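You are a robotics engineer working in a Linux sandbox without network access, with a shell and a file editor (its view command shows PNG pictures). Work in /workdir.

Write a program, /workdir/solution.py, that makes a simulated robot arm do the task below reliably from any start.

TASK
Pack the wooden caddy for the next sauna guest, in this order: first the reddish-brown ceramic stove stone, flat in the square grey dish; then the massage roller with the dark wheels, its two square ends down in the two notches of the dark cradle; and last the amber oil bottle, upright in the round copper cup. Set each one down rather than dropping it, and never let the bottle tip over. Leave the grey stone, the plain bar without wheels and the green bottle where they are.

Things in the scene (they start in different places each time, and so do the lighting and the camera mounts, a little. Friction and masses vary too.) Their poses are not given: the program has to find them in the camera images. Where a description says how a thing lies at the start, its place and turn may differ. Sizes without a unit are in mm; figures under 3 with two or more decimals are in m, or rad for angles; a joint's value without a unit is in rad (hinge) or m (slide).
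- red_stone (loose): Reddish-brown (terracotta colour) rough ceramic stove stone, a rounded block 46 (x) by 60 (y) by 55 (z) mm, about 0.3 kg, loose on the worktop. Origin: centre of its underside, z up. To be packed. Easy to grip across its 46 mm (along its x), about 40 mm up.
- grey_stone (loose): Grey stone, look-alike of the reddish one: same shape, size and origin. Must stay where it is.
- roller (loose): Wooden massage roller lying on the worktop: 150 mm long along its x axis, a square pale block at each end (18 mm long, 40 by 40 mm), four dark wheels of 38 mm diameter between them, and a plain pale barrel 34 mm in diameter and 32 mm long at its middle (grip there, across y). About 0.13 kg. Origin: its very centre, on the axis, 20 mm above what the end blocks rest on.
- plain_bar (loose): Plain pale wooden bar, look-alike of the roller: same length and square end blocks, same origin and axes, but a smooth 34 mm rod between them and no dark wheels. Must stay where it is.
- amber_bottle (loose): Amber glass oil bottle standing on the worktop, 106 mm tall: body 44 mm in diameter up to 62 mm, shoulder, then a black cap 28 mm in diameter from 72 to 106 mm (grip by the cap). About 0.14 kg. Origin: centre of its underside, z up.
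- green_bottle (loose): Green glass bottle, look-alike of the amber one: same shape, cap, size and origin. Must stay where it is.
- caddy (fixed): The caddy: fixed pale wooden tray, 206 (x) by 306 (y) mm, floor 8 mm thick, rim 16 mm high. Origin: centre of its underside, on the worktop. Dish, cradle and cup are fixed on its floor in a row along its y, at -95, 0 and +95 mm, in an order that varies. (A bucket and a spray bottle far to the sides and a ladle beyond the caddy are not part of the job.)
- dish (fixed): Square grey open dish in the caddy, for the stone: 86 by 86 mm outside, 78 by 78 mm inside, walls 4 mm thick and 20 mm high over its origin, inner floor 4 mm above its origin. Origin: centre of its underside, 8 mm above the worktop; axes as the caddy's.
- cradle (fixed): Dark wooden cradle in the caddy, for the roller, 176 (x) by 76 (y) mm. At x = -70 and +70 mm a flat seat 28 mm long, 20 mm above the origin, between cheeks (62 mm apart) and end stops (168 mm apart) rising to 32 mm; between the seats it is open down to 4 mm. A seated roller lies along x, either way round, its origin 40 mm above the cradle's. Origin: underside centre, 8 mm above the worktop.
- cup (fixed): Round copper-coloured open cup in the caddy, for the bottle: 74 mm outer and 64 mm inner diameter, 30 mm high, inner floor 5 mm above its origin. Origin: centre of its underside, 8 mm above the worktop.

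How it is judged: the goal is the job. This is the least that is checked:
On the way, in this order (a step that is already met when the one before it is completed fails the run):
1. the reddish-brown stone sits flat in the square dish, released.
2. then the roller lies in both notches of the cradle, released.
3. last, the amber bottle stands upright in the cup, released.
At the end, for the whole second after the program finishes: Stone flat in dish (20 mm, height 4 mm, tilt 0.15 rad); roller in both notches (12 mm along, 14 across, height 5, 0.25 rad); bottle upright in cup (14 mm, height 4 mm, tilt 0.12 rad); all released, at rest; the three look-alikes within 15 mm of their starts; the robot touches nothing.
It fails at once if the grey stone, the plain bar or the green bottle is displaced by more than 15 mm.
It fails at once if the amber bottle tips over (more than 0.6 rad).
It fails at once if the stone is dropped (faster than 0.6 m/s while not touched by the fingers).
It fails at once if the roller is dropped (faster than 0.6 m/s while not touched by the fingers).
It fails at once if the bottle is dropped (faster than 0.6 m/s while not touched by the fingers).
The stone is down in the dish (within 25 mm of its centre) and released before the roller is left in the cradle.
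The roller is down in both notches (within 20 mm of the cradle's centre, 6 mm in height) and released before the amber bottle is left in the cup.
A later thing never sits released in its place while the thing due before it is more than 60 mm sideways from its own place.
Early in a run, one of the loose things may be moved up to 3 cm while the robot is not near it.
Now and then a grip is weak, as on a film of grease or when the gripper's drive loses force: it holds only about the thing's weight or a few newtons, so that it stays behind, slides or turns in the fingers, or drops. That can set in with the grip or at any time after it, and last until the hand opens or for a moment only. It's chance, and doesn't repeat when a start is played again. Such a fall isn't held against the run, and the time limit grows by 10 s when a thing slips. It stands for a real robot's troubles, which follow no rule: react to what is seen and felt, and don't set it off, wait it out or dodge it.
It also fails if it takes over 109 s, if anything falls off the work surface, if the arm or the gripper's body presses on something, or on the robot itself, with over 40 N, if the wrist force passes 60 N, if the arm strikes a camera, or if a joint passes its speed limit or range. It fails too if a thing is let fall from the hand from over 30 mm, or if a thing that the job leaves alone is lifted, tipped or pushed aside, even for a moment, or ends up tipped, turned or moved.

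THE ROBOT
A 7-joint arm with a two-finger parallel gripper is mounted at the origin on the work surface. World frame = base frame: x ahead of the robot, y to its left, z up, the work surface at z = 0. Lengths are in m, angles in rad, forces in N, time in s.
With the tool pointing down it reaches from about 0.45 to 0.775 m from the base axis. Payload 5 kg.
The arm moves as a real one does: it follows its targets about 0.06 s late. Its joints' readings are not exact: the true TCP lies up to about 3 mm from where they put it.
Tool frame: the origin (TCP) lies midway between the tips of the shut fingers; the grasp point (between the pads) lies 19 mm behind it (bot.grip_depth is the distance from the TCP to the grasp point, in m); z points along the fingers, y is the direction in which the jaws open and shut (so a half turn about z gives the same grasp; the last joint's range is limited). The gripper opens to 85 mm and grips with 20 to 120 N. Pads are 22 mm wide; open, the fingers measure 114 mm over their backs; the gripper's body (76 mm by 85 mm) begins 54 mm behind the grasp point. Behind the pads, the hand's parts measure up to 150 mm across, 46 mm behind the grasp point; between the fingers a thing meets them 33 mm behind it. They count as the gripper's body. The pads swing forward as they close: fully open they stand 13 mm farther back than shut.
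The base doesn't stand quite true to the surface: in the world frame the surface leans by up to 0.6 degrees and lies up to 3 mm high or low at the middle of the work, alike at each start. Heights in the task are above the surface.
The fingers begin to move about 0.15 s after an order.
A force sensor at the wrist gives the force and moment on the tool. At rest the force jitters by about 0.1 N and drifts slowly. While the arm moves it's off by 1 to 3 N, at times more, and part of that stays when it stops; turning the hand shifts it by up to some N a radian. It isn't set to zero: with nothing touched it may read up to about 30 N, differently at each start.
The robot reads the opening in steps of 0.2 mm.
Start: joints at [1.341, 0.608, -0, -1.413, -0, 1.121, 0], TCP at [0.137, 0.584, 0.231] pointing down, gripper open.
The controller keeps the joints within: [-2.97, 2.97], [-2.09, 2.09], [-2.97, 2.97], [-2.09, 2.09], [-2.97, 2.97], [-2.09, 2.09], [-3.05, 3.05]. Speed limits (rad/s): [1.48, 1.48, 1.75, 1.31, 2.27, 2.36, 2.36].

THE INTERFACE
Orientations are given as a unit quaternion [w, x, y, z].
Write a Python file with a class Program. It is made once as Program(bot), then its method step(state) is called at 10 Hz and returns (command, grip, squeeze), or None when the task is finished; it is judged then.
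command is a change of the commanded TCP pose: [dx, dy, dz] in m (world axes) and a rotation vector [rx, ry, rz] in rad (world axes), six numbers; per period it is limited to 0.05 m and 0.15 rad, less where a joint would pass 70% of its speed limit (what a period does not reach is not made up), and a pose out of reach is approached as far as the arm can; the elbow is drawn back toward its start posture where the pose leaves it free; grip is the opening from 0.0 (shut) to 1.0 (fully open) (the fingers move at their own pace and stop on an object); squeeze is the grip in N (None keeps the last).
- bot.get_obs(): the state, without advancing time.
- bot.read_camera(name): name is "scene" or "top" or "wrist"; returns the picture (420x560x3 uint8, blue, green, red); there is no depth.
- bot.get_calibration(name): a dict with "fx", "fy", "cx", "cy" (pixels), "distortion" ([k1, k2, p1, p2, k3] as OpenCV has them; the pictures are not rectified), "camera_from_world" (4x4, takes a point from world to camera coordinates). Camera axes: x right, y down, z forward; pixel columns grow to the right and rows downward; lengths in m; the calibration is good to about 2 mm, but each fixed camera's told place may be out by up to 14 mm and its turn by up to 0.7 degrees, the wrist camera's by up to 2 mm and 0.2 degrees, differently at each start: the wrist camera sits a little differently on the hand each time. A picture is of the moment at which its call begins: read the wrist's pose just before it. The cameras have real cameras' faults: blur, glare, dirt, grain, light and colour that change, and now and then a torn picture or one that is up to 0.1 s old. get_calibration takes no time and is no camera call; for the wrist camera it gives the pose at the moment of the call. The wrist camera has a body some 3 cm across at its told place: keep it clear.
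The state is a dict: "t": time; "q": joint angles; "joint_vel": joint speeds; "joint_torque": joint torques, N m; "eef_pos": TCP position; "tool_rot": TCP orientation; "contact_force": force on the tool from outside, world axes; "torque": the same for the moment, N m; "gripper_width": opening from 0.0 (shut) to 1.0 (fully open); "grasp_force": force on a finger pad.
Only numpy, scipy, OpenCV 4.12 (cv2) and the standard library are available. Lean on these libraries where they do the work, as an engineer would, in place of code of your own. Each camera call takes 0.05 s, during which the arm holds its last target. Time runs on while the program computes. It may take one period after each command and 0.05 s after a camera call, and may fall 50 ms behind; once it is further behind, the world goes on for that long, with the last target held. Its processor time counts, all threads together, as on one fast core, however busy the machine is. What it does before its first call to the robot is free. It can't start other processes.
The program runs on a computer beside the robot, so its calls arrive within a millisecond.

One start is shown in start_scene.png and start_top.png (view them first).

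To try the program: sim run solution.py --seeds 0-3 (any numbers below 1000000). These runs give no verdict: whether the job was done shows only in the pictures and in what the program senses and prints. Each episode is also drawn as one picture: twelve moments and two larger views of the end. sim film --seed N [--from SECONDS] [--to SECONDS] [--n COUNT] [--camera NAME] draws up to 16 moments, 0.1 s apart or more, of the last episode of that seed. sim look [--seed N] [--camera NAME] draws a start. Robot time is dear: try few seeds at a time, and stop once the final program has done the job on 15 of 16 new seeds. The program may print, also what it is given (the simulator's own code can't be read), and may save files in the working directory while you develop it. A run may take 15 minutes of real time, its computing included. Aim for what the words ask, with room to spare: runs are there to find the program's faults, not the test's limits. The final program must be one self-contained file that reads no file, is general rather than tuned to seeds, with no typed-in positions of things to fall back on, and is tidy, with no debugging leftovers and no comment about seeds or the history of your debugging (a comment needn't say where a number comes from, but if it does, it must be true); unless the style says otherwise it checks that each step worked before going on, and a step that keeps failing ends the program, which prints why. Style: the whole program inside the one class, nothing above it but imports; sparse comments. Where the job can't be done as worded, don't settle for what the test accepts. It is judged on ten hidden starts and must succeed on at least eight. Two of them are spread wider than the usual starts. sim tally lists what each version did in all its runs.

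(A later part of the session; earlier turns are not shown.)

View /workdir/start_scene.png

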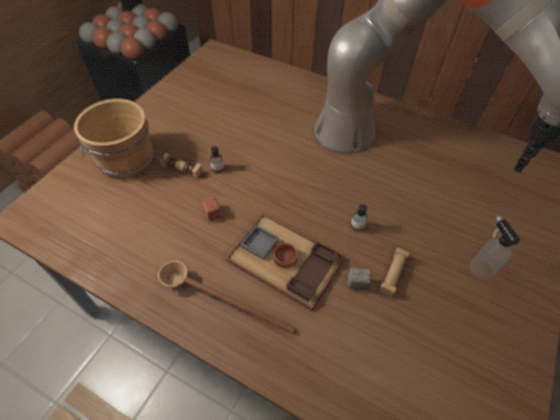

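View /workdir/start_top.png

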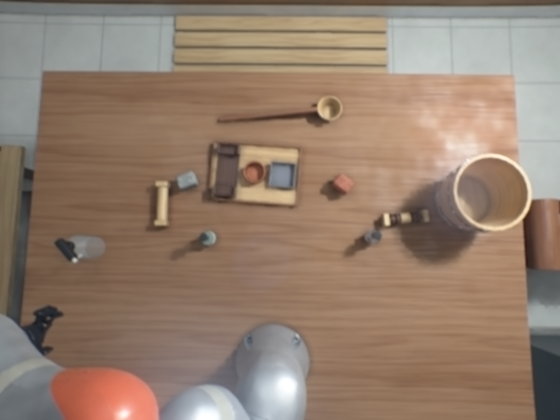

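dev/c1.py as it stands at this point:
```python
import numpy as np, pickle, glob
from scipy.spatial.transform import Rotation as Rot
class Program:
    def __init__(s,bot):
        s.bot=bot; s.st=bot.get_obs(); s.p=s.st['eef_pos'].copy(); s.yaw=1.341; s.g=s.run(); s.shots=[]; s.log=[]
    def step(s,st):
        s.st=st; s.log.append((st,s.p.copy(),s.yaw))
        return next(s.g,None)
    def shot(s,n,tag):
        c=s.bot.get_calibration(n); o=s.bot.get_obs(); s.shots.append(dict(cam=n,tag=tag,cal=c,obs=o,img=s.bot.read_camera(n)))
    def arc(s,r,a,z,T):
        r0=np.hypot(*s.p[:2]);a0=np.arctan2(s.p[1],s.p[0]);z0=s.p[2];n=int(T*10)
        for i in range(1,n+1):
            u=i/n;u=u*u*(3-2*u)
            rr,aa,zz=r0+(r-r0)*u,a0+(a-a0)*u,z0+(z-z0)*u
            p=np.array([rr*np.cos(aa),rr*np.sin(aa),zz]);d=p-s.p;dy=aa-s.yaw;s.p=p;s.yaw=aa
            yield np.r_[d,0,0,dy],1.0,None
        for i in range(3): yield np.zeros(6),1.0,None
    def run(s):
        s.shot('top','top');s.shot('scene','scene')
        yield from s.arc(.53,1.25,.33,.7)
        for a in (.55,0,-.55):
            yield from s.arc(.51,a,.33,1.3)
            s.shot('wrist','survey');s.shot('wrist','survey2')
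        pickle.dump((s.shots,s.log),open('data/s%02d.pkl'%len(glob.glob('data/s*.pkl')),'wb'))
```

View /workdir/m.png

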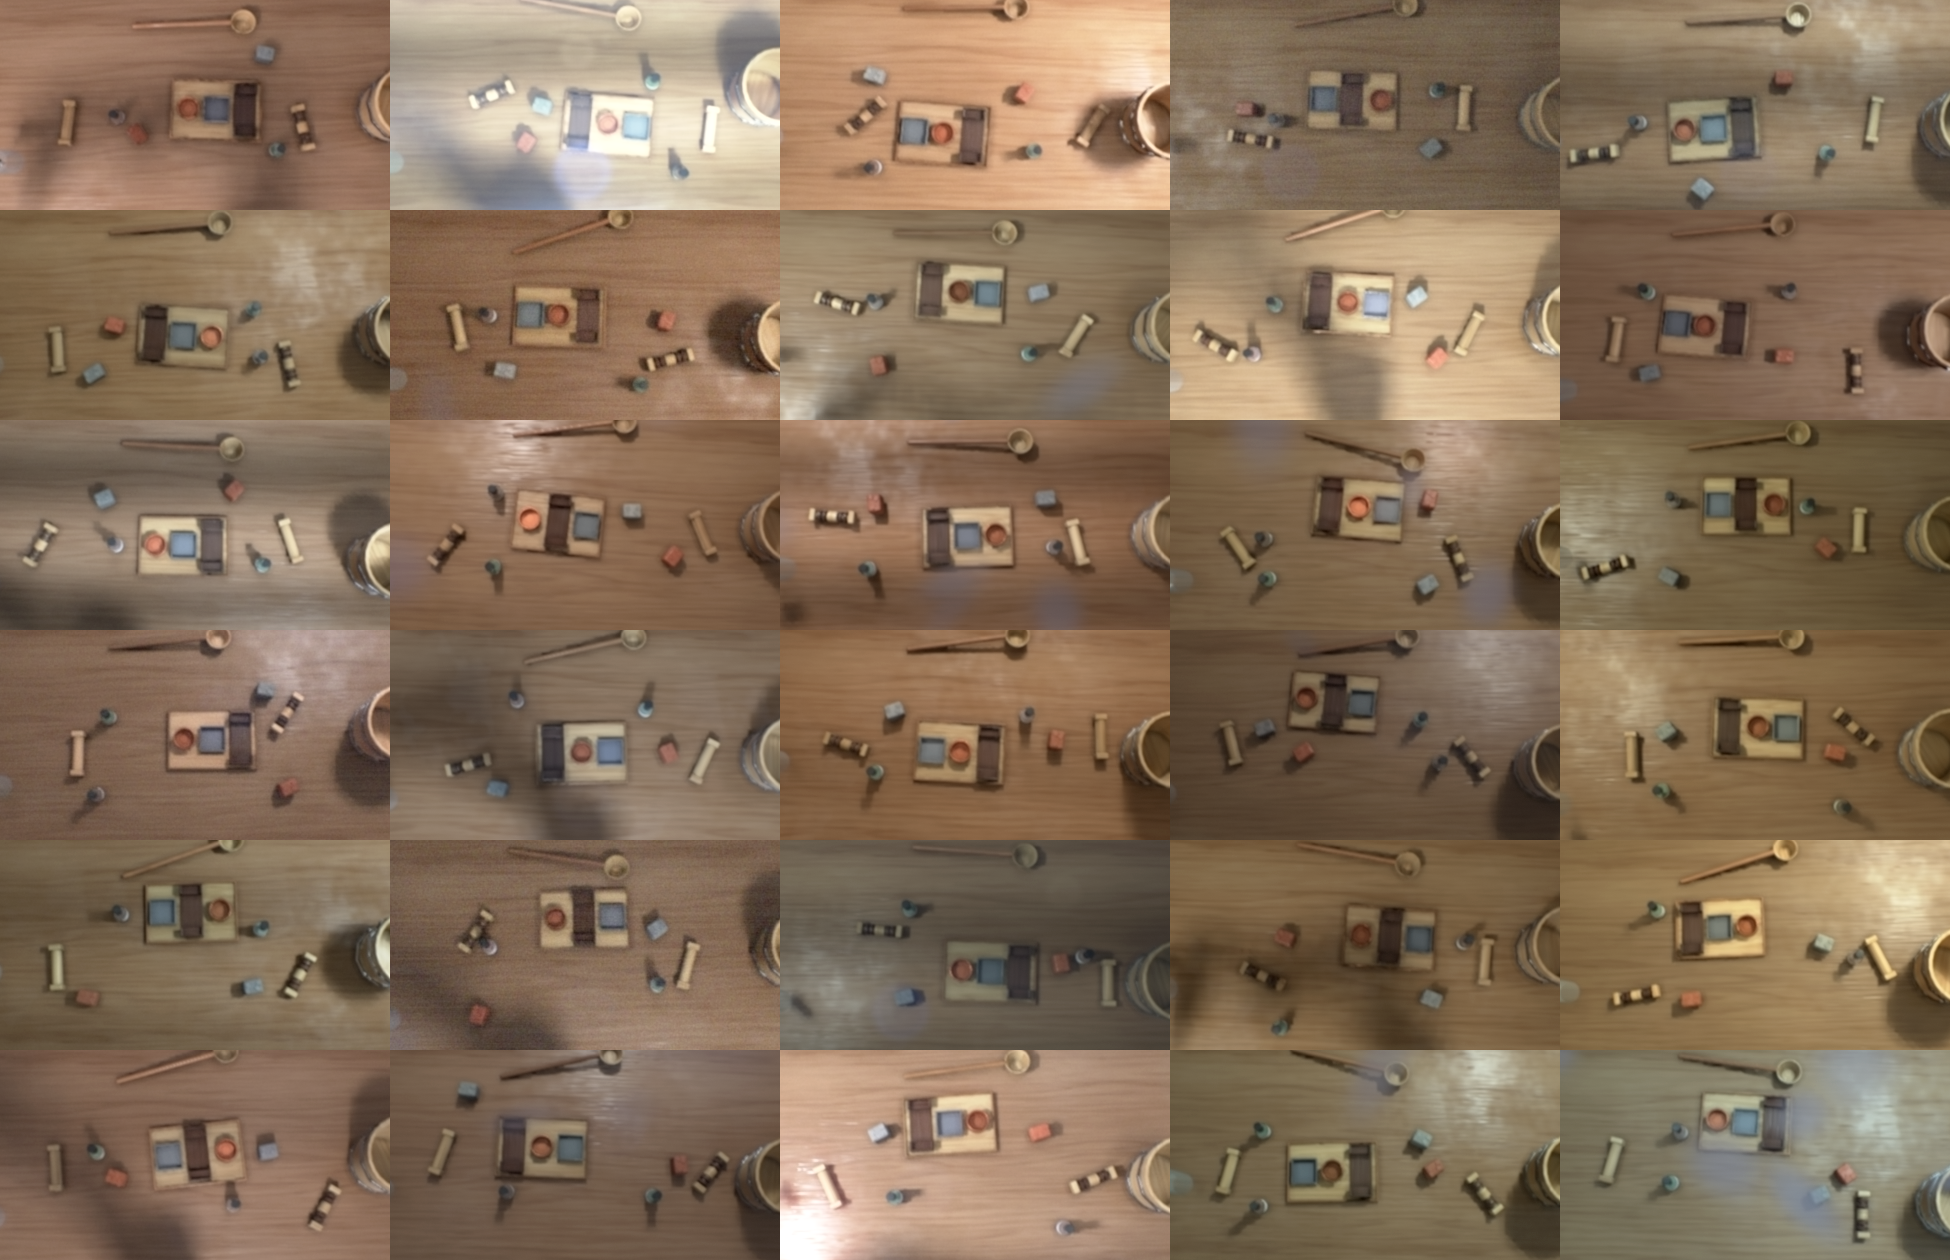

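```bash
cd /workdir; cat > dev/vision.py <<'E'
    # ---------------------------------------------------------------- shapes

    @staticmethod
    def pose(xyz, rotvec=(0, 0, 0)):
        T = np.eye(4)
        T[:3, :3], T[:3, 3] = Rotation.from_rotvec(rotvec).as_matrix(), xyz
        return T

    @staticmethod
    def apply(T, points):
        return points @ T[:3, :3].T + T[:3, 3]

    @staticmethod
    def heading(T, axis=0):
        return np.arctan2(T[1, axis], T[0, axis])

    @staticmethod
    def wrap(angle, period=2 * np.pi):
        return (angle + period / 2) % period - period / 2

    @staticmethod
    def rect(a, b, at=(0, 0)):
        return np.array([[-a, -b], [a, -b], [a, b], [-a, b]]) / 2 + at

    @staticmethod
    def disc(diameter, at=(0, 0)):
        a = np.arange(24) * np.pi / 12
        return np.c_[np.cos(a), np.sin(a)] * diameter / 2 + at

    @staticmethod
    def build(parts, spacing=4):
        """Parts are convex prisms in mm: (outline, from, to, axis, tone).
        One with from == to is only a line drawn on its neighbours."""
        edges, planes, starts, tones, corners = [], [], [], [], []
        for outline, lo, hi, axis, tone in parts:
            def lift(flat, w):
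                return np.roll(np.c_[flat, np.full(len(flat), w)], axis + 1, axis=1)
            a, b = lift(outline, lo), lift(outline, hi)
            up = np.eye(3)[axis]
            side = np.cross(np.roll(a, -1, 0) - a, up)
            side /= np.linalg.norm(side, axis=1)[:, None]
            for i in range(len(a)):
                lines = [(b[i], b[(i + 1) % len(a)], side[i], up, 1)]
                if hi > lo:
                    lines += [(a[i], a[(i + 1) % len(a)], side[i], -up, 1),
                              (a[i], b[i], side[i], side[i - 1], len(a) < 12)]
                for p, q, n1, n2, sharp in lines:
                    length = np.linalg.norm(q - p)
                    n = max(1, int(length / spacing))
                    rest = np.r_[(q - p) / length, n1, n2, sharp]
                    u = (np.arange(n)[:, None] + .5) / n
                    edges.append(np.c_[(p + u * (q - p)) / 1000, np.tile(rest, (n, 1))])
            if hi > lo:
                starts.append(sum(map(len, planes)))
                planes.append(np.r_[np.c_[side, (side * a).sum(1) / 1000],
                                    [np.r_[up, hi / 1000], np.r_[-up, -lo / 1000]]])
                tones.append(tone)
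                corners.append(np.r_[a, b] / 1000)
        return dict(edges=np.vstack(edges), planes=np.vstack(planes), starts=starts,
                    tones=np.array(tones), corners=corners)

    def make_models(self):
        rect, disc = self.rect, self.disc
        ends = [(rect(40, 40), x, x + 18, 0, 'pale') for x in (-75, 57)]
        wheels = [(disc(38), x, x + 32, 0, 'dark') for x in (-50, 18)]
        self.models = {
            'stone': self.build([(rect(45, 59), -27.5, 26.5, 2, 'red')]),
            'grey stone': self.build([(rect(45, 59), -27.5, 26.5, 2, 'grey')]),
            'roller': self.build(ends + wheels + [(disc(34), -16, 16, 0, 'pale')]),
            'bar': self.build(ends + [(disc(34), -57, 57, 0, 'pale')]),
            'bottle': self.build([(disc(44), -40, 8, 2, 'grey'), (disc(28), 32, 66, 2, 'grey')]),
            'tray': self.build([(rect(206, 306), 0, 16, 2, 'pale'),
                                (rect(194, 294), 16, 16, 2, '')], 8)}
        self.rest_height = {'stone': .0275, 'grey stone': .0275, 'roller': .02, 'bar': .02,
                            'bottle': .04, 'tray': 0}

    def caddy_model(self, slots):
        rect, disc = self.rect, self.disc
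        dish, cradle, cup = [(0, y) for y in slots]
        parts = [(rect(206, 306), 16, 16, 2, ''), (rect(194, 294), 16, 16, 2, ''),
                 (rect(86, 86, dish), 8, 28, 2, 'grey'), (rect(78, 78, dish), 28, 28, 2, ''),
                 (disc(74, cup), 8, 38, 2, 'red'), (disc(64, cup), 38, 38, 2, ''),
                 (rect(176, 76, cradle), 8, 12, 2, 'dark')]
        parts += [(rect(32, 76, (x, slots[1])), 12, 40, 2, 'dark') for x in (-72, 72)]
        return self.build(parts, 6)

    def hand_model(self, opening):
        h = 500 * opening
        r = 1000 * self.retraction(opening)
        pad = [(h, r), (h + 14.5, r), (h + 14.5, r + 45), (h, r + 45)]
        links = [(h, r + 38), (h + 14.5, r + 35), (h + 33, r + 46), (max(h + 33, 70), 100),
                 (70, 120), (5, 120), (5, 95)]
        parts = [(self.rect(76, 86), -170, -73, 2, ''), (self.disc(130), -300, -170, 2, ''),
                 (self.rect(40, 40, (73, 0)), -165, -122, 2, '')]
        for outline, half in ((pad, 11), (links, 19)):
            for side in (-1, 1):
                flat = np.array(outline) * [side, -1]
                parts.append((flat[ConvexHull(flat).vertices], -half, half, 0, ''))
        return self.build(parts, 1000)

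    @staticmethod
    def retraction(opening):
        return .057 - np.sqrt(.057 ** 2 - (opening / 2 - .006) ** 2)

    @staticmethod
    def cast(model, origins, rays):
        """Distance along each ray to each part; infinite where it misses."""
        n, d = model['planes'][:, :3], model['planes'][:, 3]
        slope = rays @ n.T + 1e-12
        t = (d - 4e-4 - origins @ n.T) / slope
        enter = np.maximum.reduceat(np.where(slope < 0, t, -np.inf), model['starts'], 1)
        leave = np.minimum.reduceat(np.where(slope > 0, t, np.inf), model['starts'], 1)
        return np.where((enter < leave) & (leave > 0), enter, np.inf)

    @staticmethod
    def gap(model, points):
        """A lower bound on each point's distance to the model."""
        d = points @ model['planes'][:, :3].T - model['planes'][:, 3]
        return np.maximum.reduceat(d, model['starts'], 1).min(1)

    def outline(self, model, T, eye):
        """Points, directions and weights of the edges that show from the eye."""
        e = model['edges']
        rays = self.apply(np.linalg.inv(T), eye) - e[:, :3]
        a, b = (rays * e[:, 6:9]).sum(1) > 0, (rays * e[:, 9:12]).sum(1) > 0
        keep = np.flatnonzero((a ^ b) | (a & b & (e[:, 12] > 0)))
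        keep = keep[np.isinf(self.cast(model, e[keep, :3], rays[keep]).min(1))]
        return e[keep, :3], e[keep, 3:6], np.where((a ^ b)[keep], 1, .6)

    def surface(self, model, T, cell):
        """Points and tones of the faces that look up."""
        corners = self.apply(T, np.vstack(model['corners']))
        lo, hi = corners.min(0) + cell / 2, corners.max(0)
        grid = np.mgrid[lo[0]:hi[0]:cell, lo[1]:hi[1]:cell, 1:2].reshape(3, -1).T
        origins, down = self.apply(np.linalg.inv(T), grid), -T[2, :3]
        t = self.cast(model, origins, down[None])
        hit = np.isfinite(t.min(1))
        return origins[hit] + t[hit].min(1)[:, None] * down, model['tones'][t[hit].argmin(1)]

    # ---------------------------------------------------------------- vision

    def make_view(self, image, calibration, tool, opening):
        K = np.array([[calibration['fx'], 0, calibration['cx']],
                      [0, calibration['fy'], calibration['cy']], [0, 0, 1]])
        if np.any(calibration['distortion']):
            image = cv2.undistort(image, K, np.asarray(calibration['distortion']))
        C = np.asarray(calibration['camera_from_world'])
        view = dict(P=K @ C[:3], eye=np.linalg.inv(C)[:3, 3])
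        free = np.ones(image.shape[:2], np.uint8)
        for corners in self.hand_model(opening)['corners'][3:]:
            corners = np.maximum(corners, [-1, -1, -.1])
            hull = cv2.convexHull(self.project(view, self.apply(tool, corners)).astype(np.int32))
            cv2.fillConvexPoly(free, hull, 0)
        free[int(.77 * len(free)):] = 0
        view['free'] = cv2.erode(free, np.ones((7, 7)), borderValue=0).astype(np.float32)

        # Colours are taken relative to the worktop around them.
        small = image[::6, ::6].copy()
        seen = free[::6, ::6] > 0
        small[~seen] = np.median(small[seen], 0)
        worktop = cv2.resize(cv2.medianBlur(small, 41), image.shape[1::-1]).astype(np.float32)
        smooth = cv2.GaussianBlur(image.astype(np.float32), (0, 0), .8)
        mix = np.float32([[.25, .4, .35], [0, -1, 1], [-1, 0, 1]])
        colour = cv2.transform(cv2.log(smooth + 15), mix)
        light, red, warm = cv2.split(colour - cv2.transform(cv2.log(worktop + 15), mix))
        view['red-green'] = red
        view.update(red=np.clip(red / .18, -1, 1), grey=np.clip(-warm / .25, -1, 1),
                    pale=np.clip(light / .25, -1, 1), dark=np.clip(-light / .35, -1, 1))

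        colour = colour * np.float32([1, 2, 1])
        gx, gy = [cv2.Sobel(colour, -1, *d, scale=1 / 8) for d in ((1, 0), (0, 1))]
        total = np.ones((1, 3), np.float32)
        tensor = cv2.merge([cv2.transform(g, total) for g in (gx * gx, gy * gy, gx * gy)])
        power = tensor[..., 0] + tensor[..., 1]
        floor = 4 * np.median(power[::6, ::6][seen]) + .015 ** 2
        view['tensor'] = tensor / np.float32(floor)
        return view

    @staticmethod
    def project(view, points):
        p = points @ view['P'][:, :3].T + view['P'][:, 3]
        return p[..., :2] / np.maximum(p[..., 2:], 1e-3)

    @staticmethod
    def sample(image, pixels):
        pixels = pixels.astype(np.float32).reshape(len(pixels), -1, 2)
        return cv2.remap(image, pixels, None, cv2.INTER_LINEAR)

    def plan_view(self, views, origin, shape, cell, z):
        """The views laid flat on the level z and averaged: edge directions and tones."""
        maps = {key: 0 for key in ('cos', 'sin', 'red', 'grey', 'pale', 'dark')}
        count = 0
        rows, cols = np.mgrid[:shape[0], :shape[1]].astype(np.float32)
        to_world = np.array([[0, cell, origin[0]], [cell, 0, origin[1]], [0, 0, z], [0, 0, 1]])
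        for view in views:
            H = (view['P'] @ to_world).astype(np.float32)

            def flat(image):
                return cv2.warpPerspective(image, H, shape[::-1],
                                           flags=cv2.INTER_LINEAR | cv2.WARP_INVERSE_MAP)
            u, v, w = [h[0] * cols + h[1] * rows + h[2] for h in H]
            (ux, vx), (uy, vy) = [(H[0, k] - u / w * H[2, k], H[1, k] - v / w * H[2, k])
                                  for k in (1, 0)]
            a, b, c = cv2.split(flat(view['tensor']))
            xx = a * ux * ux + b * vx * vx + 2 * c * ux * vx
            yy = a * uy * uy + b * vy * vy + 2 * c * uy * vy
            xy = a * ux * uy + b * vx * vy + c * (ux * vy + uy * vx)
            free = flat(view['free'])
            scale = free * (a + b) / (a + b + 1) / (xx + yy + 1e-12)
            maps['cos'] += (xx - yy) * scale
            maps['sin'] += 2 * xy * scale
            for tone in ('red', 'grey', 'pale', 'dark'):
                maps[tone] += flat(view[tone]) * free
            count += free
        return {key: cv2.GaussianBlur(m / np.maximum(count, 1), (0, 0), .7)
                for key, m in maps.items()}

    def propose(self, views, model, rest, centre, span, turns, count, cell=.003):
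        """The best few places and turns of a model lying as `rest`, by template matching."""
        points, along, weight = self.outline(model, rest, np.array([0, 0, 50.]))
        points, along = self.apply(rest, points), along @ rest[:3, :3].T
        faces, tones = self.surface(model, rest, cell)
        faces = self.apply(rest, faces)
        heights = faces[:, 2]
        levels = np.percentile(heights, [5, 95] if np.ptp(heights) > .04 else [50])
        half = int(np.hypot(*points[:, :2].T).max() / cell) + 2
        reach = np.ceil(np.asarray(span) / cell).astype(int) + half
        origin = np.asarray(centre) - reach * cell
        marks = []
        for level, z in enumerate(levels):
            maps = self.plan_view(views, origin, tuple(2 * reach + 1), cell, z)
            e, f = [abs(p[:, 2:] - levels).argmin(1) == level for p in (points, faces)]
            angle = 2 * np.arctan2(along[e, 1], along[e, 0])
            for key, phase in (('cos', 0), ('sin', np.pi / 2)):
                marks.append((maps[key], points[e], -weight[e] / weight.sum(), angle - phase))
            for tone in set(tones[f]):
                on = f & (tones == tone)
                marks.append((maps[tone], faces[on], np.full(on.sum(), .5 / len(faces)), None))
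        scores = []
        for turn in turns:
            spin, score = self.pose((0, 0, 0), (0, 0, turn)), 0
            for image, at, value, angle in marks:
                kernel = np.zeros((2 * half + 1,) * 2, np.float32)
                index = np.rint(self.apply(spin, at)[:, :2] / cell).astype(int) + half
                np.add.at(kernel, tuple(index.T),
                          value if angle is None else value * np.cos(angle + 2 * turn))
                score = score + cv2.matchTemplate(image, kernel, cv2.TM_CCORR)
            scores.append(score)
        best, which = np.max(scores, 0), np.argmax(scores, 0)
        found = []
        for _ in range(count):
            i, j = np.unravel_index(best.argmax(), best.shape)
            xy = origin + (np.array([i, j]) + half) * cell
            found.append(self.pose((*xy, 0), (0, 0, turns[which[i, j]])) @ rest)
            cv2.circle(best, (int(j), int(i)), int(.015 / cell), -9, -1)
        return found

    def edge_pixels(self, view, T, points, along):
        world = self.apply(T, points)
        pixels = self.project(view, world)
        tangent = self.project(view, world + 1e-3 * along @ T[:3, :3].T) - pixels
        normal = tangent[:, ::-1] * [1, -1] / (np.hypot(*tangent.T)[:, None] + 1e-9)
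        return world, pixels, normal

    def edge_strength(self, view, pixels, normal, offsets):
        J = self.sample(view['tensor'], pixels[:, None] + offsets[:, None] * normal[:, None])
        nx, ny = normal[:, :1], normal[:, 1:]
        across = J[..., 0] * nx * nx + J[..., 1] * ny * ny + 2 * J[..., 2] * nx * ny
        total = J[..., 0] + J[..., 1]
        return np.sqrt(np.maximum(across, 0)), np.maximum(4 * across - 3 * total, 0) / (total + 1)

    def refine(self, views, model, T, slack, axes=np.eye(3), widths=(3, 2.5, 2, 1.5, 1, 1)):
        """Pull the model's edges onto the pictures' edges. `slack` says how far it may
        shift along and turn about `axes`."""
        T, slack, moved = T.copy(), np.asarray(slack, float), np.zeros(6)
        outlines = [self.outline(model, T, view['eye']) for view in views]
        offsets = np.arange(-7, 7.1, .5)
        for width in widths:
            A, b = np.eye(6), -moved
            for view, (points, along, weight) in zip(views, outlines):
                world, pixels, normal = self.edge_pixels(view, T, points, along)
                raw, clean = self.edge_strength(view, pixels, normal, offsets)
                peak = (raw >= np.roll(raw, 1, 1)) & (raw >= np.roll(raw, -1, 1))
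                merit = peak * clean * raw ** .3 * np.exp(-.5 * (offsets / width) ** 2)
                k, row = merit[:, 1:-1].argmax(1) + 1, np.arange(len(points))
                shift = offsets[k]
                w = (weight * clean[row, k] * (merit[row, k] > 0)
                     * np.exp(-.5 * (shift / width) ** 2) * self.sample(view['free'], pixels)[:, 0])
                P = view['P']
                pull = normal @ P[:2, :3] - (normal * pixels).sum(1)[:, None] * P[2, :3]
                pull /= np.maximum(world @ P[2, :3] + P[2, 3], 1e-3)[:, None]
                J = np.c_[pull @ axes, np.cross(world - T[:3, 3], pull) @ axes] * slack
                A, b = A + .2 * J.T @ (J * w[:, None]), b + .2 * J.T @ (w * shift)
            step = np.linalg.solve(A, b)
            moved += step
            step = step * slack
            T[:3, 3] += axes @ step[:3]
            T[:3, :3] = Rotation.from_rotvec(axes @ step[3:]).as_matrix() @ T[:3, :3]
        return T

    def tint(self, views, key, points):
        values = []
        for view in views:
            pixels = self.project(view, points)
            values.append(self.sample(view[key], pixels)[self.sample(view['free'], pixels) > .5])
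        return np.concatenate(values)

    def judge(self, views, model, T):
        """How well the edges and the tones agree with the pictures, each up to 1."""
        hits = seen = most = 0
        for view in views:
            points, along, weight = self.outline(model, T, view['eye'])
            _, pixels, normal = self.edge_pixels(view, T, points, along)
            _, clean = self.edge_strength(view, pixels, normal, np.array([-1., 0, 1]))
            most = max(most, weight.sum())
            weight = weight * self.sample(view['free'], pixels)[:, 0]
            hits, seen = hits + weight @ clean.max(1), seen + weight.sum()
        faces, tones = self.surface(model, T, .006)
        tints = [self.tint(views, tone, self.apply(T, faces[tones == tone])) for tone in set(tones)]
        return hits / max(seen, .4 * most), np.mean([t.mean() if len(t) else 0 for t in tints])
E
cat > dev/tv.py <<'E'
import numpy as np,cv2,pickle,glob,time,itertools,sys
from scipy.spatial import ConvexHull
from scipy.spatial.transform import Rotation
cv2.setNumThreads(1)
exec('class P:\n'+open('dev/vision.py').read())
np.set_printoptions(precision=1,suppress=True,linewidth=200)
p=P();p.make_models()
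def tool(o):
    T=np.eye(4);T[:3,:3]=Rotation.from_quat(o['tool_rot'],scalar_first=True).as_matrix();T[:3,3]=o['eef_pos'];return T
rows=[]
for f in sorted(glob.glob('data/s*.pkl')):
    S=[s for s in pickle.load(open(f,'rb'))[0] if s['tag']=='survey']
    t=time.process_time()
    V=[p.make_view(s['img'],s['cal'],tool(s['obs']),.085) for s in S]
    print(f,time.process_time()-t)
    out=[cv2.resize((s['img']*(0.6+0.4*v['free'][...,None])).astype(np.uint8),None,fx=2,fy=2) for s,v in zip(S,V)]
    def draw(m,T,c):
        for o,v in zip(out,V):
            for q in p.project(v,p.apply(T,p.outline(m,T,v['eye'])[0])): cv2.circle(o,tuple(np.rint(q*2+.5).astype(int).tolist()),1,c,-1)
    for k,m in p.models.items():
        t=time.process_time()
        turns=[0] if k=='bottle' else np.arange(0,np.pi,np.pi/(36 if k=='tray' else 24 if k in('roller','bar') else 16))
        C=p.propose(V,m,p.pose((0,0,p.rest_height[k])),(.52,0),(.3,.55),turns,5,.006 if k=='tray' else .003)
        R=[]
        for T in C:
            T=p.refine(V,m,T,[.01,.01,.004,0,0,.2*(k!='bottle')]);R.append((p.judge(V,m,T),T))
        R.sort(key=lambda r:-r[0][0]-.5*r[0][1])
        print(' ',k,round(time.process_time()-t,2),*['(%.2f %.2f %s)'%(*j,T[:3,3]*1000-[0,0,1000*p.rest_height[k]]) for j,T in R])
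        if k=='tray':
            Q=[]
            for sl in itertools.permutations((-95,0,95)):
                mm=p.caddy_model(sl);Q.append((p.judge(V,mm,R[0][1]),sl,mm))
            Q.sort(key=lambda r:-sum(r[0]));print([(np.round(q[0],2).tolist(),q[1]) for q in Q[:3]])
            T=p.refine(V,Q[0][2],R[0][1],[.01,.01,.005,.02,.02,.1]);print(T[:3,3]*1000,T[:3,2]*1000,p.judge(V,Q[0][2],T));draw(Q[0][2],T,(0,255,0))
        else:
            for j,T in R[:2 if k=='bottle' else 1]: draw(m,T,(255,255,0))
    cv2.imwrite('o_%s.png'%f[6:8],np.vstack([np.hstack(out[:2]),np.hstack((out+out)[2:4])]))
E
OMP_NUM_THREADS=1 python3 dev/tv.py
```

```text
data/s00.pkl 0.12504274000000004
  stone 0.17 (0.70 0.92 [ 345.5 -333.3   -2.3]) (0.63 0.87 [ 348.3 -336.9   -0.7]) (0.35 0.92 [ 359.  -329.8   -1.3]) (0.32 0.91 [ 352.  -324.9   -0.1]) (0.17 0.85 [ 360.6 -318.6    0.6])
  grey stone 0.17 (0.70 0.98 [ 635.6 -225.8   -1.9]) (0.53 1.00 [465.2 -22.9  -1.5]) (0.39 0.99 [456.7  -2.2   1.7]) (0.35 0.98 [ 387.4 -105.7   -0.3]) (0.30 0.99 [ 386.6 -119.1   -0.7])
  roller 0.29 (0.69 0.77 [ 567.6 -334.8   -2.1]) (0.30 0.47 [ 601.9 -269.2    0.8]) (0.30 0.37 [ 540.9 -386.9    1.2]) (0.19 0.33 [ 551.4 -318.7    1.5]) (0.12 0.25 [ 496.8 -536.9    1.8])
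  bar 0.24 (0.31 0.93 [389.4   4.5   1.5]) (0.32 0.90 [385.8  44.4  -2.6]) (0.31 0.88 [392.1  60.1   3.9]) (0.27 0.94 [388.1  16.7  -0.2]) (0.35 0.72 [388.4 -12.1   4.1])
  bottle 0.15 (0.78 0.98 [600.1 270.9   1.5]) (0.76 0.99 [438.6 250.1  -0.2]) (0.25 0.90 [446.7 233.8  -2.4]) (0.21 0.98 [413.  -90.8  -1.9]) (0.15 0.92 [ 383.5 -101.     0.6])
  tray 0.21 (0.82 0.24 [450.9 -25.5  -3.9]) (0.80 0.25 [450.6 -19.6  -4.8]) (0.75 0.22 [450. -33.  -4.]) (0.49 0.43 [459.1  75.7  -2.2]) (0.43 0.51 [510.1  24.1  -0.8])
[([0.79, 0.53], (0, 95, -95)), ([0.61, 0.19], (95, 0, -95)), ([0.67, -0.1], (-95, 95, 0))]
[451.8 -22.7  -2.8] [  -2.6    5.9 1000. ] (np.float64(0.8074069705652768), np.float32(0.5373768))
data/s01.pkl 0.13918926100000029
  stone 0.15 (0.53 0.77 [ 501.7 -143.6    3.9]) (0.46 0.86 [555.3  87.9   0.8]) (0.42 0.75 [553.5 102.5  -3.2]) (0.36 0.84 [552.7  75.5 -11. ]) (0.37 0.65 [ 498.9 -157.6   -0.1])
  grey stone 0.16 (0.62 0.98 [392.  211.1  -5.1]) (0.40 0.97 [550.8 176.3  -1. ]) (0.36 0.99 [567.3 175.   -0.8]) (0.40 0.88 [572.  187.9   3.2]) (0.35 0.88 [397.  196.4   0.7])
  roller 0.3 (0.64 0.78 [ 438.8 -314.8   -5.4]) (0.27 0.44 [ 429.7 -296.8   -2.7]) (0.26 0.32 [ 491.9 -265.1    0. ]) (0.25 0.32 [ 382.4 -361.3   -0.9]) (0.26 0.27 [549.6 376.3  -0.4])
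  bar 0.26 (0.63 0.70 [514.  396.5  -0.5]) (0.24 1.00 [ 230.1 -246.7   -0.2]) (0.35 0.76 [630.1 124.9  -1.4]) (0.28 0.82 [ 267.8 -281.8   -0.4]) (0.18 1.00 [ 230.5 -227.5   -0.1])
  bottle 0.17 (0.79 0.94 [ 561.2 -275.1   -1.9]) (0.76 0.83 [532.5 312.8   0.2]) (0.26 0.87 [405.2 210.3   0.7]) (0.14 0.97 [246.1 209.6  -0.3]) (0.11 1.00 [ 223.5 -253.2    0. ])
  tray 0.22 (0.78 -0.30 [556.7  92.6  -4.6]) (0.21 0.82 [ 216.  -250.8   -1.8]) (0.19 0.80 [ 215.9 -271.1   -1.4]) (0.14 0.61 [ 304.  -188.    -0.8]) (0.14 0.62 [ 296.6 -198.7   -0.3])
[([0.79, 0.89], (-95, 95, 0)), ([0.63, 0.49], (95, -95, 0)), ([0.63, 0.35], (-95, 0, 95))]
[556.8  92.7  -3. ] [  -0.6   -7.2 1000. ] (np.float64(0.7904322633835359), np.float32(0.8900878))
data/s02.pkl 0.07826302399999996
  stone 0.16 (0.54 0.87 [ 484.8 -255.9   -3.4]) (0.43 0.77 [652.2  62.5  -0.7]) (0.35 0.81 [ 494.5 -252.2   -3. ]) (0.33 0.80 [ 494.2 -236.6   -2.8]) (0.30 0.82 [ 482.6 -245.7   -2.5])
  grey stone 0.16 (0.58 0.99 [371.8 223.   -2.4]) (0.42 1.00 [632.7 149.3   0.7]) (0.39 1.00 [643.6 150.9   1.4]) (0.33 0.86 [494.9 345.9  -1.4]) (0.28 0.86 [379.7 209.9   0.5])
  roller 0.3 (0.56 0.78 [603.7 327.4   0.7]) (0.32 0.52 [592.2 331.6  -0.5]) (0.27 0.39 [581.6 258.4   3.8]) (0.26 0.42 [619.6 317.5   1.5]) (0.24 0.39 [629.9 397.7  -1.9])
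  bar 0.24 (0.37 0.97 [573.7  96.    0. ]) (0.28 0.93 [576.8 115.3   1.2]) (0.30 0.87 [710.6 146.5   1.8]) (0.25 0.96 [711.  127.3   3.1]) (0.24 0.95 [709.5 114.2   8.4])
  bottle 0.16 (0.81 0.99 [494.3 351.8   1.3]) (0.66 0.84 [ 384.6 -243.7   -1. ]) (0.27 0.90 [386.3 219.2  -1.9]) (0.22 0.85 [374.1 233.9  -0.1]) (0.11 0.92 [652.1 165.2   0.6])
  tray 0.23 (0.76 0.07 [652.9  64.5   0.2]) (0.69 0.04 [658.2  58.9  -0.3]) (0.65 0.05 [658.7  71.9  -1.9]) (0.46 0.41 [598.1 104.9  -0.1]) (0.52 0.27 [645.7 158.8  -4.2])
[([0.77, 0.83], (95, -95, 0)), ([0.57, 0.38], (-95, 95, 0)), ([0.58, 0.09], (95, 0, -95))]
[652.9  64.3   0.2] [  -5.1   -4.1 1000. ] (np.float64(0.767702408607001), np.float32(0.8269317))
data/s03.pkl 0.08297347500000019
  stone 0.16 (0.64 0.86 [ 446.9 -239.    -2. ]) (0.44 0.90 [650.8 150.4  -3.3]) (0.41 0.81 [648.4 159.1   0.9]) (0.39 0.72 [ 465.  -229.2    3.3]) (0.37 0.75 [646.5 135.5  -5.5])
  grey stone 0.16 (0.71 0.99 [ 653.6 -205.4   -0.9]) (0.44 1.00 [640.7 -33.8   1. ]) (0.44 1.00 [650.8 -32.1   3.6]) (0.37 0.98 [640.7 -17.    0.8]) (0.35 0.87 [642.  -55.8  -2.9])
  roller 0.3 (0.65 0.87 [ 597.2 -351.2   -1.3]) (0.23 0.54 [ 631.3 -286.3   -0.3]) (0.28 0.40 [ 561.4 -398.4   -3.1]) (0.22 0.43 [ 640.5 -295.1    2.6]) (0.20 0.42 [637.1 141.9   0.8])
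  bar 0.25 (0.66 0.73 [534.9 426.6   2. ]) (0.51 0.52 [518.8 421.9   2.4]) (0.46 0.60 [552.1 431.6   2.5]) (0.27 0.53 [721.3 166.    1.7]) (0.20 0.56 [701.9 144.2  -1.3])
  bottle 0.16 (0.76 0.95 [383.6 242.8   0.1]) (0.73 0.95 [567.1 331.1   1.5]) (0.27 0.82 [ 649.2 -199.     2.8]) (0.22 0.84 [630.2 -21.7  -1.4]) (0.15 0.84 [652.3 -31.3   1. ])
  tray 0.23 (0.83 -0.05 [651.8  56.1  -3.5]) (0.79 -0.05 [648.7  60.8   0.1]) (0.73 -0.07 [647.9  47.5   3.2]) (0.66 -0.04 [659.7  58.5  -1.3]) (0.66 -0.04 [651.3  69.9  -0.2])
[([0.8, 0.86], (-95, 0, 95)), ([0.67, 0.33], (0, -95, 95)), ([0.62, 0.22], (-95, 95, 0))]
[652.3  56.8  -3.5] [ 25.1   7.5 999.7] (np.float64(0.8100172395130498), np.float32(0.8576064))
data/s04.pkl 0.07125427599999945
  stone 0.16 (0.68 0.75 [530.9 309.8  -1.5]) (0.54 0.59 [531.5 319.6  -0.4]) (0.43 0.81 [616.4 -37.1  -0.2]) (0.37 0.81 [618.  -52.5   2.6]) (0.36 0.70 [544.2 294.6  -1.3])
  grey stone 0.16 (0.67 0.97 [ 416.9 -305.1   -5.2]) (0.47 1.00 [611.2  47.   -1.1]) (0.46 1.00 [620.4  46.5  -0.4]) (0.39 0.93 [614.9  65.3  -2.9]) (0.32 0.82 [ 564.9 -237.6   -0.5])
  roller 0.31 (0.54 0.79 [490.2 427.1  -2.3]) (0.52 0.74 [491.  428.7  -2.8]) (0.27 0.44 [481.4 409.3  -1.6]) (0.28 0.24 [519.8 132.5   1.8]) (0.24 0.29 [545.1 375.9   0.9])
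  bar 0.28 (0.70 0.72 [ 549.  -412.5   -2.2]) (0.38 0.87 [545.    6.4  -3.1]) (0.29 0.90 [686.7   0.5  -1.6]) (0.28 0.92 [688.1 -21.6  -5.3]) (0.30 0.78 [685.6  19.9   2.6])
  bottle 0.18 (0.81 0.97 [ 565.1 -246.    -1.7]) (0.69 0.94 [472.3 190.9  -2.3]) (0.25 0.77 [ 423.6 -310.7    1.4]) (0.21 0.68 [ 412.5 -289.    -0.7]) (0.13 0.81 [635.6  42.1   0.5])
  tray 0.24 (0.58 0.25 [678.4  -3.9  -1.7]) (0.56 0.24 [679.6   1.3   0.9]) (0.69 -0.07 [623.7  44.2  -4.6]) (0.68 -0.07 [628.4  49.7  -6. ]) (0.49 0.30 [569.3   1.1  -1.8])
[([0.29, 0.0], (0, 95, -95)), ([0.32, -0.1], (0, -95, 95)), ([0.3, -0.09], (95, 0, -95))]
[675.1  -3.3  -2.1] [-33.  -10.3 999.4] (np.float64(0.3162256552776077), np.float32(-0.016262481))
data/s05.pkl 0.06708517400000069
  stone 0.12 (0.31 0.93 [580.   41.8  -1.9]) (0.33 0.81 [591.5 163.6  -0.8]) (0.33 0.79 [594.1 174.5  -4.7]) (0.21 0.77 [576.9  57.2   1.7]) (0.24 0.71 [587.1 144.5  -1.6])
  grey stone 0.11 (0.40 0.97 [ 410.1 -238.3   -1.8]) (0.32 0.99 [568.1 -48.    2. ]) (0.27 0.95 [568.6 -62.4   2.7]) (0.22 1.00 [587.3 -50.9  -0.8]) (0.16 0.94 [585.9 -62.7   2.6])
  roller 0.21 (0.35 0.71 [ 387.4 -349.2   -1.7]) (0.34 0.68 [ 386.2 -349.7   -1.3]) (0.14 0.45 [ 404.4 -341.7   -2.8]) (0.12 0.37 [ 350.5 -285.9   -0.1]) (0.12 0.32 [ 426.6 -410.7   -2.3])
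  bar 0.25 (0.17 0.94 [ 315.9 -238.4   -0.3]) (0.16 0.96 [ 309.1 -243.8   -0.7]) (0.17 0.88 [655.7  -6.9   0.7]) (0.18 0.80 [644.1 -27.3   1.3]) (0.17 0.81 [656.6  12.    0.4])
  bottle 0.13 (0.60 0.97 [ 611.2 -277.7    0.4]) (0.49 0.83 [471.2 270.7   1.5]) (0.14 0.85 [ 416.7 -251.9    0.1]) (0.02 0.98 [ 216.6 -199.1    0.5]) (0.02 1.00 [ 234.3 -167.9   -0. ])
  tray 0.19 (0.03 0.81 [285.7 250.8  -0.4]) (0.03 0.80 [283.4 238.4   0.9]) (0.04 0.78 [304.8 222.3  -0.2]) (0.03 0.79 [293.2 245.8  -1.3]) (0.03 0.79 [291.  235.   -0.5])
[([0.02, -0.06], (95, 0, -95)), ([0.02, -0.07], (95, -95, 0)), ([0.02, -0.15], (0, -95, 95))]
[286.  251.1  -0.8] [   1.9    0.8 1000. ] (np.float64(0.020409883918727147), np.float32(-0.06302171))
```

View /workdir/o_00.png

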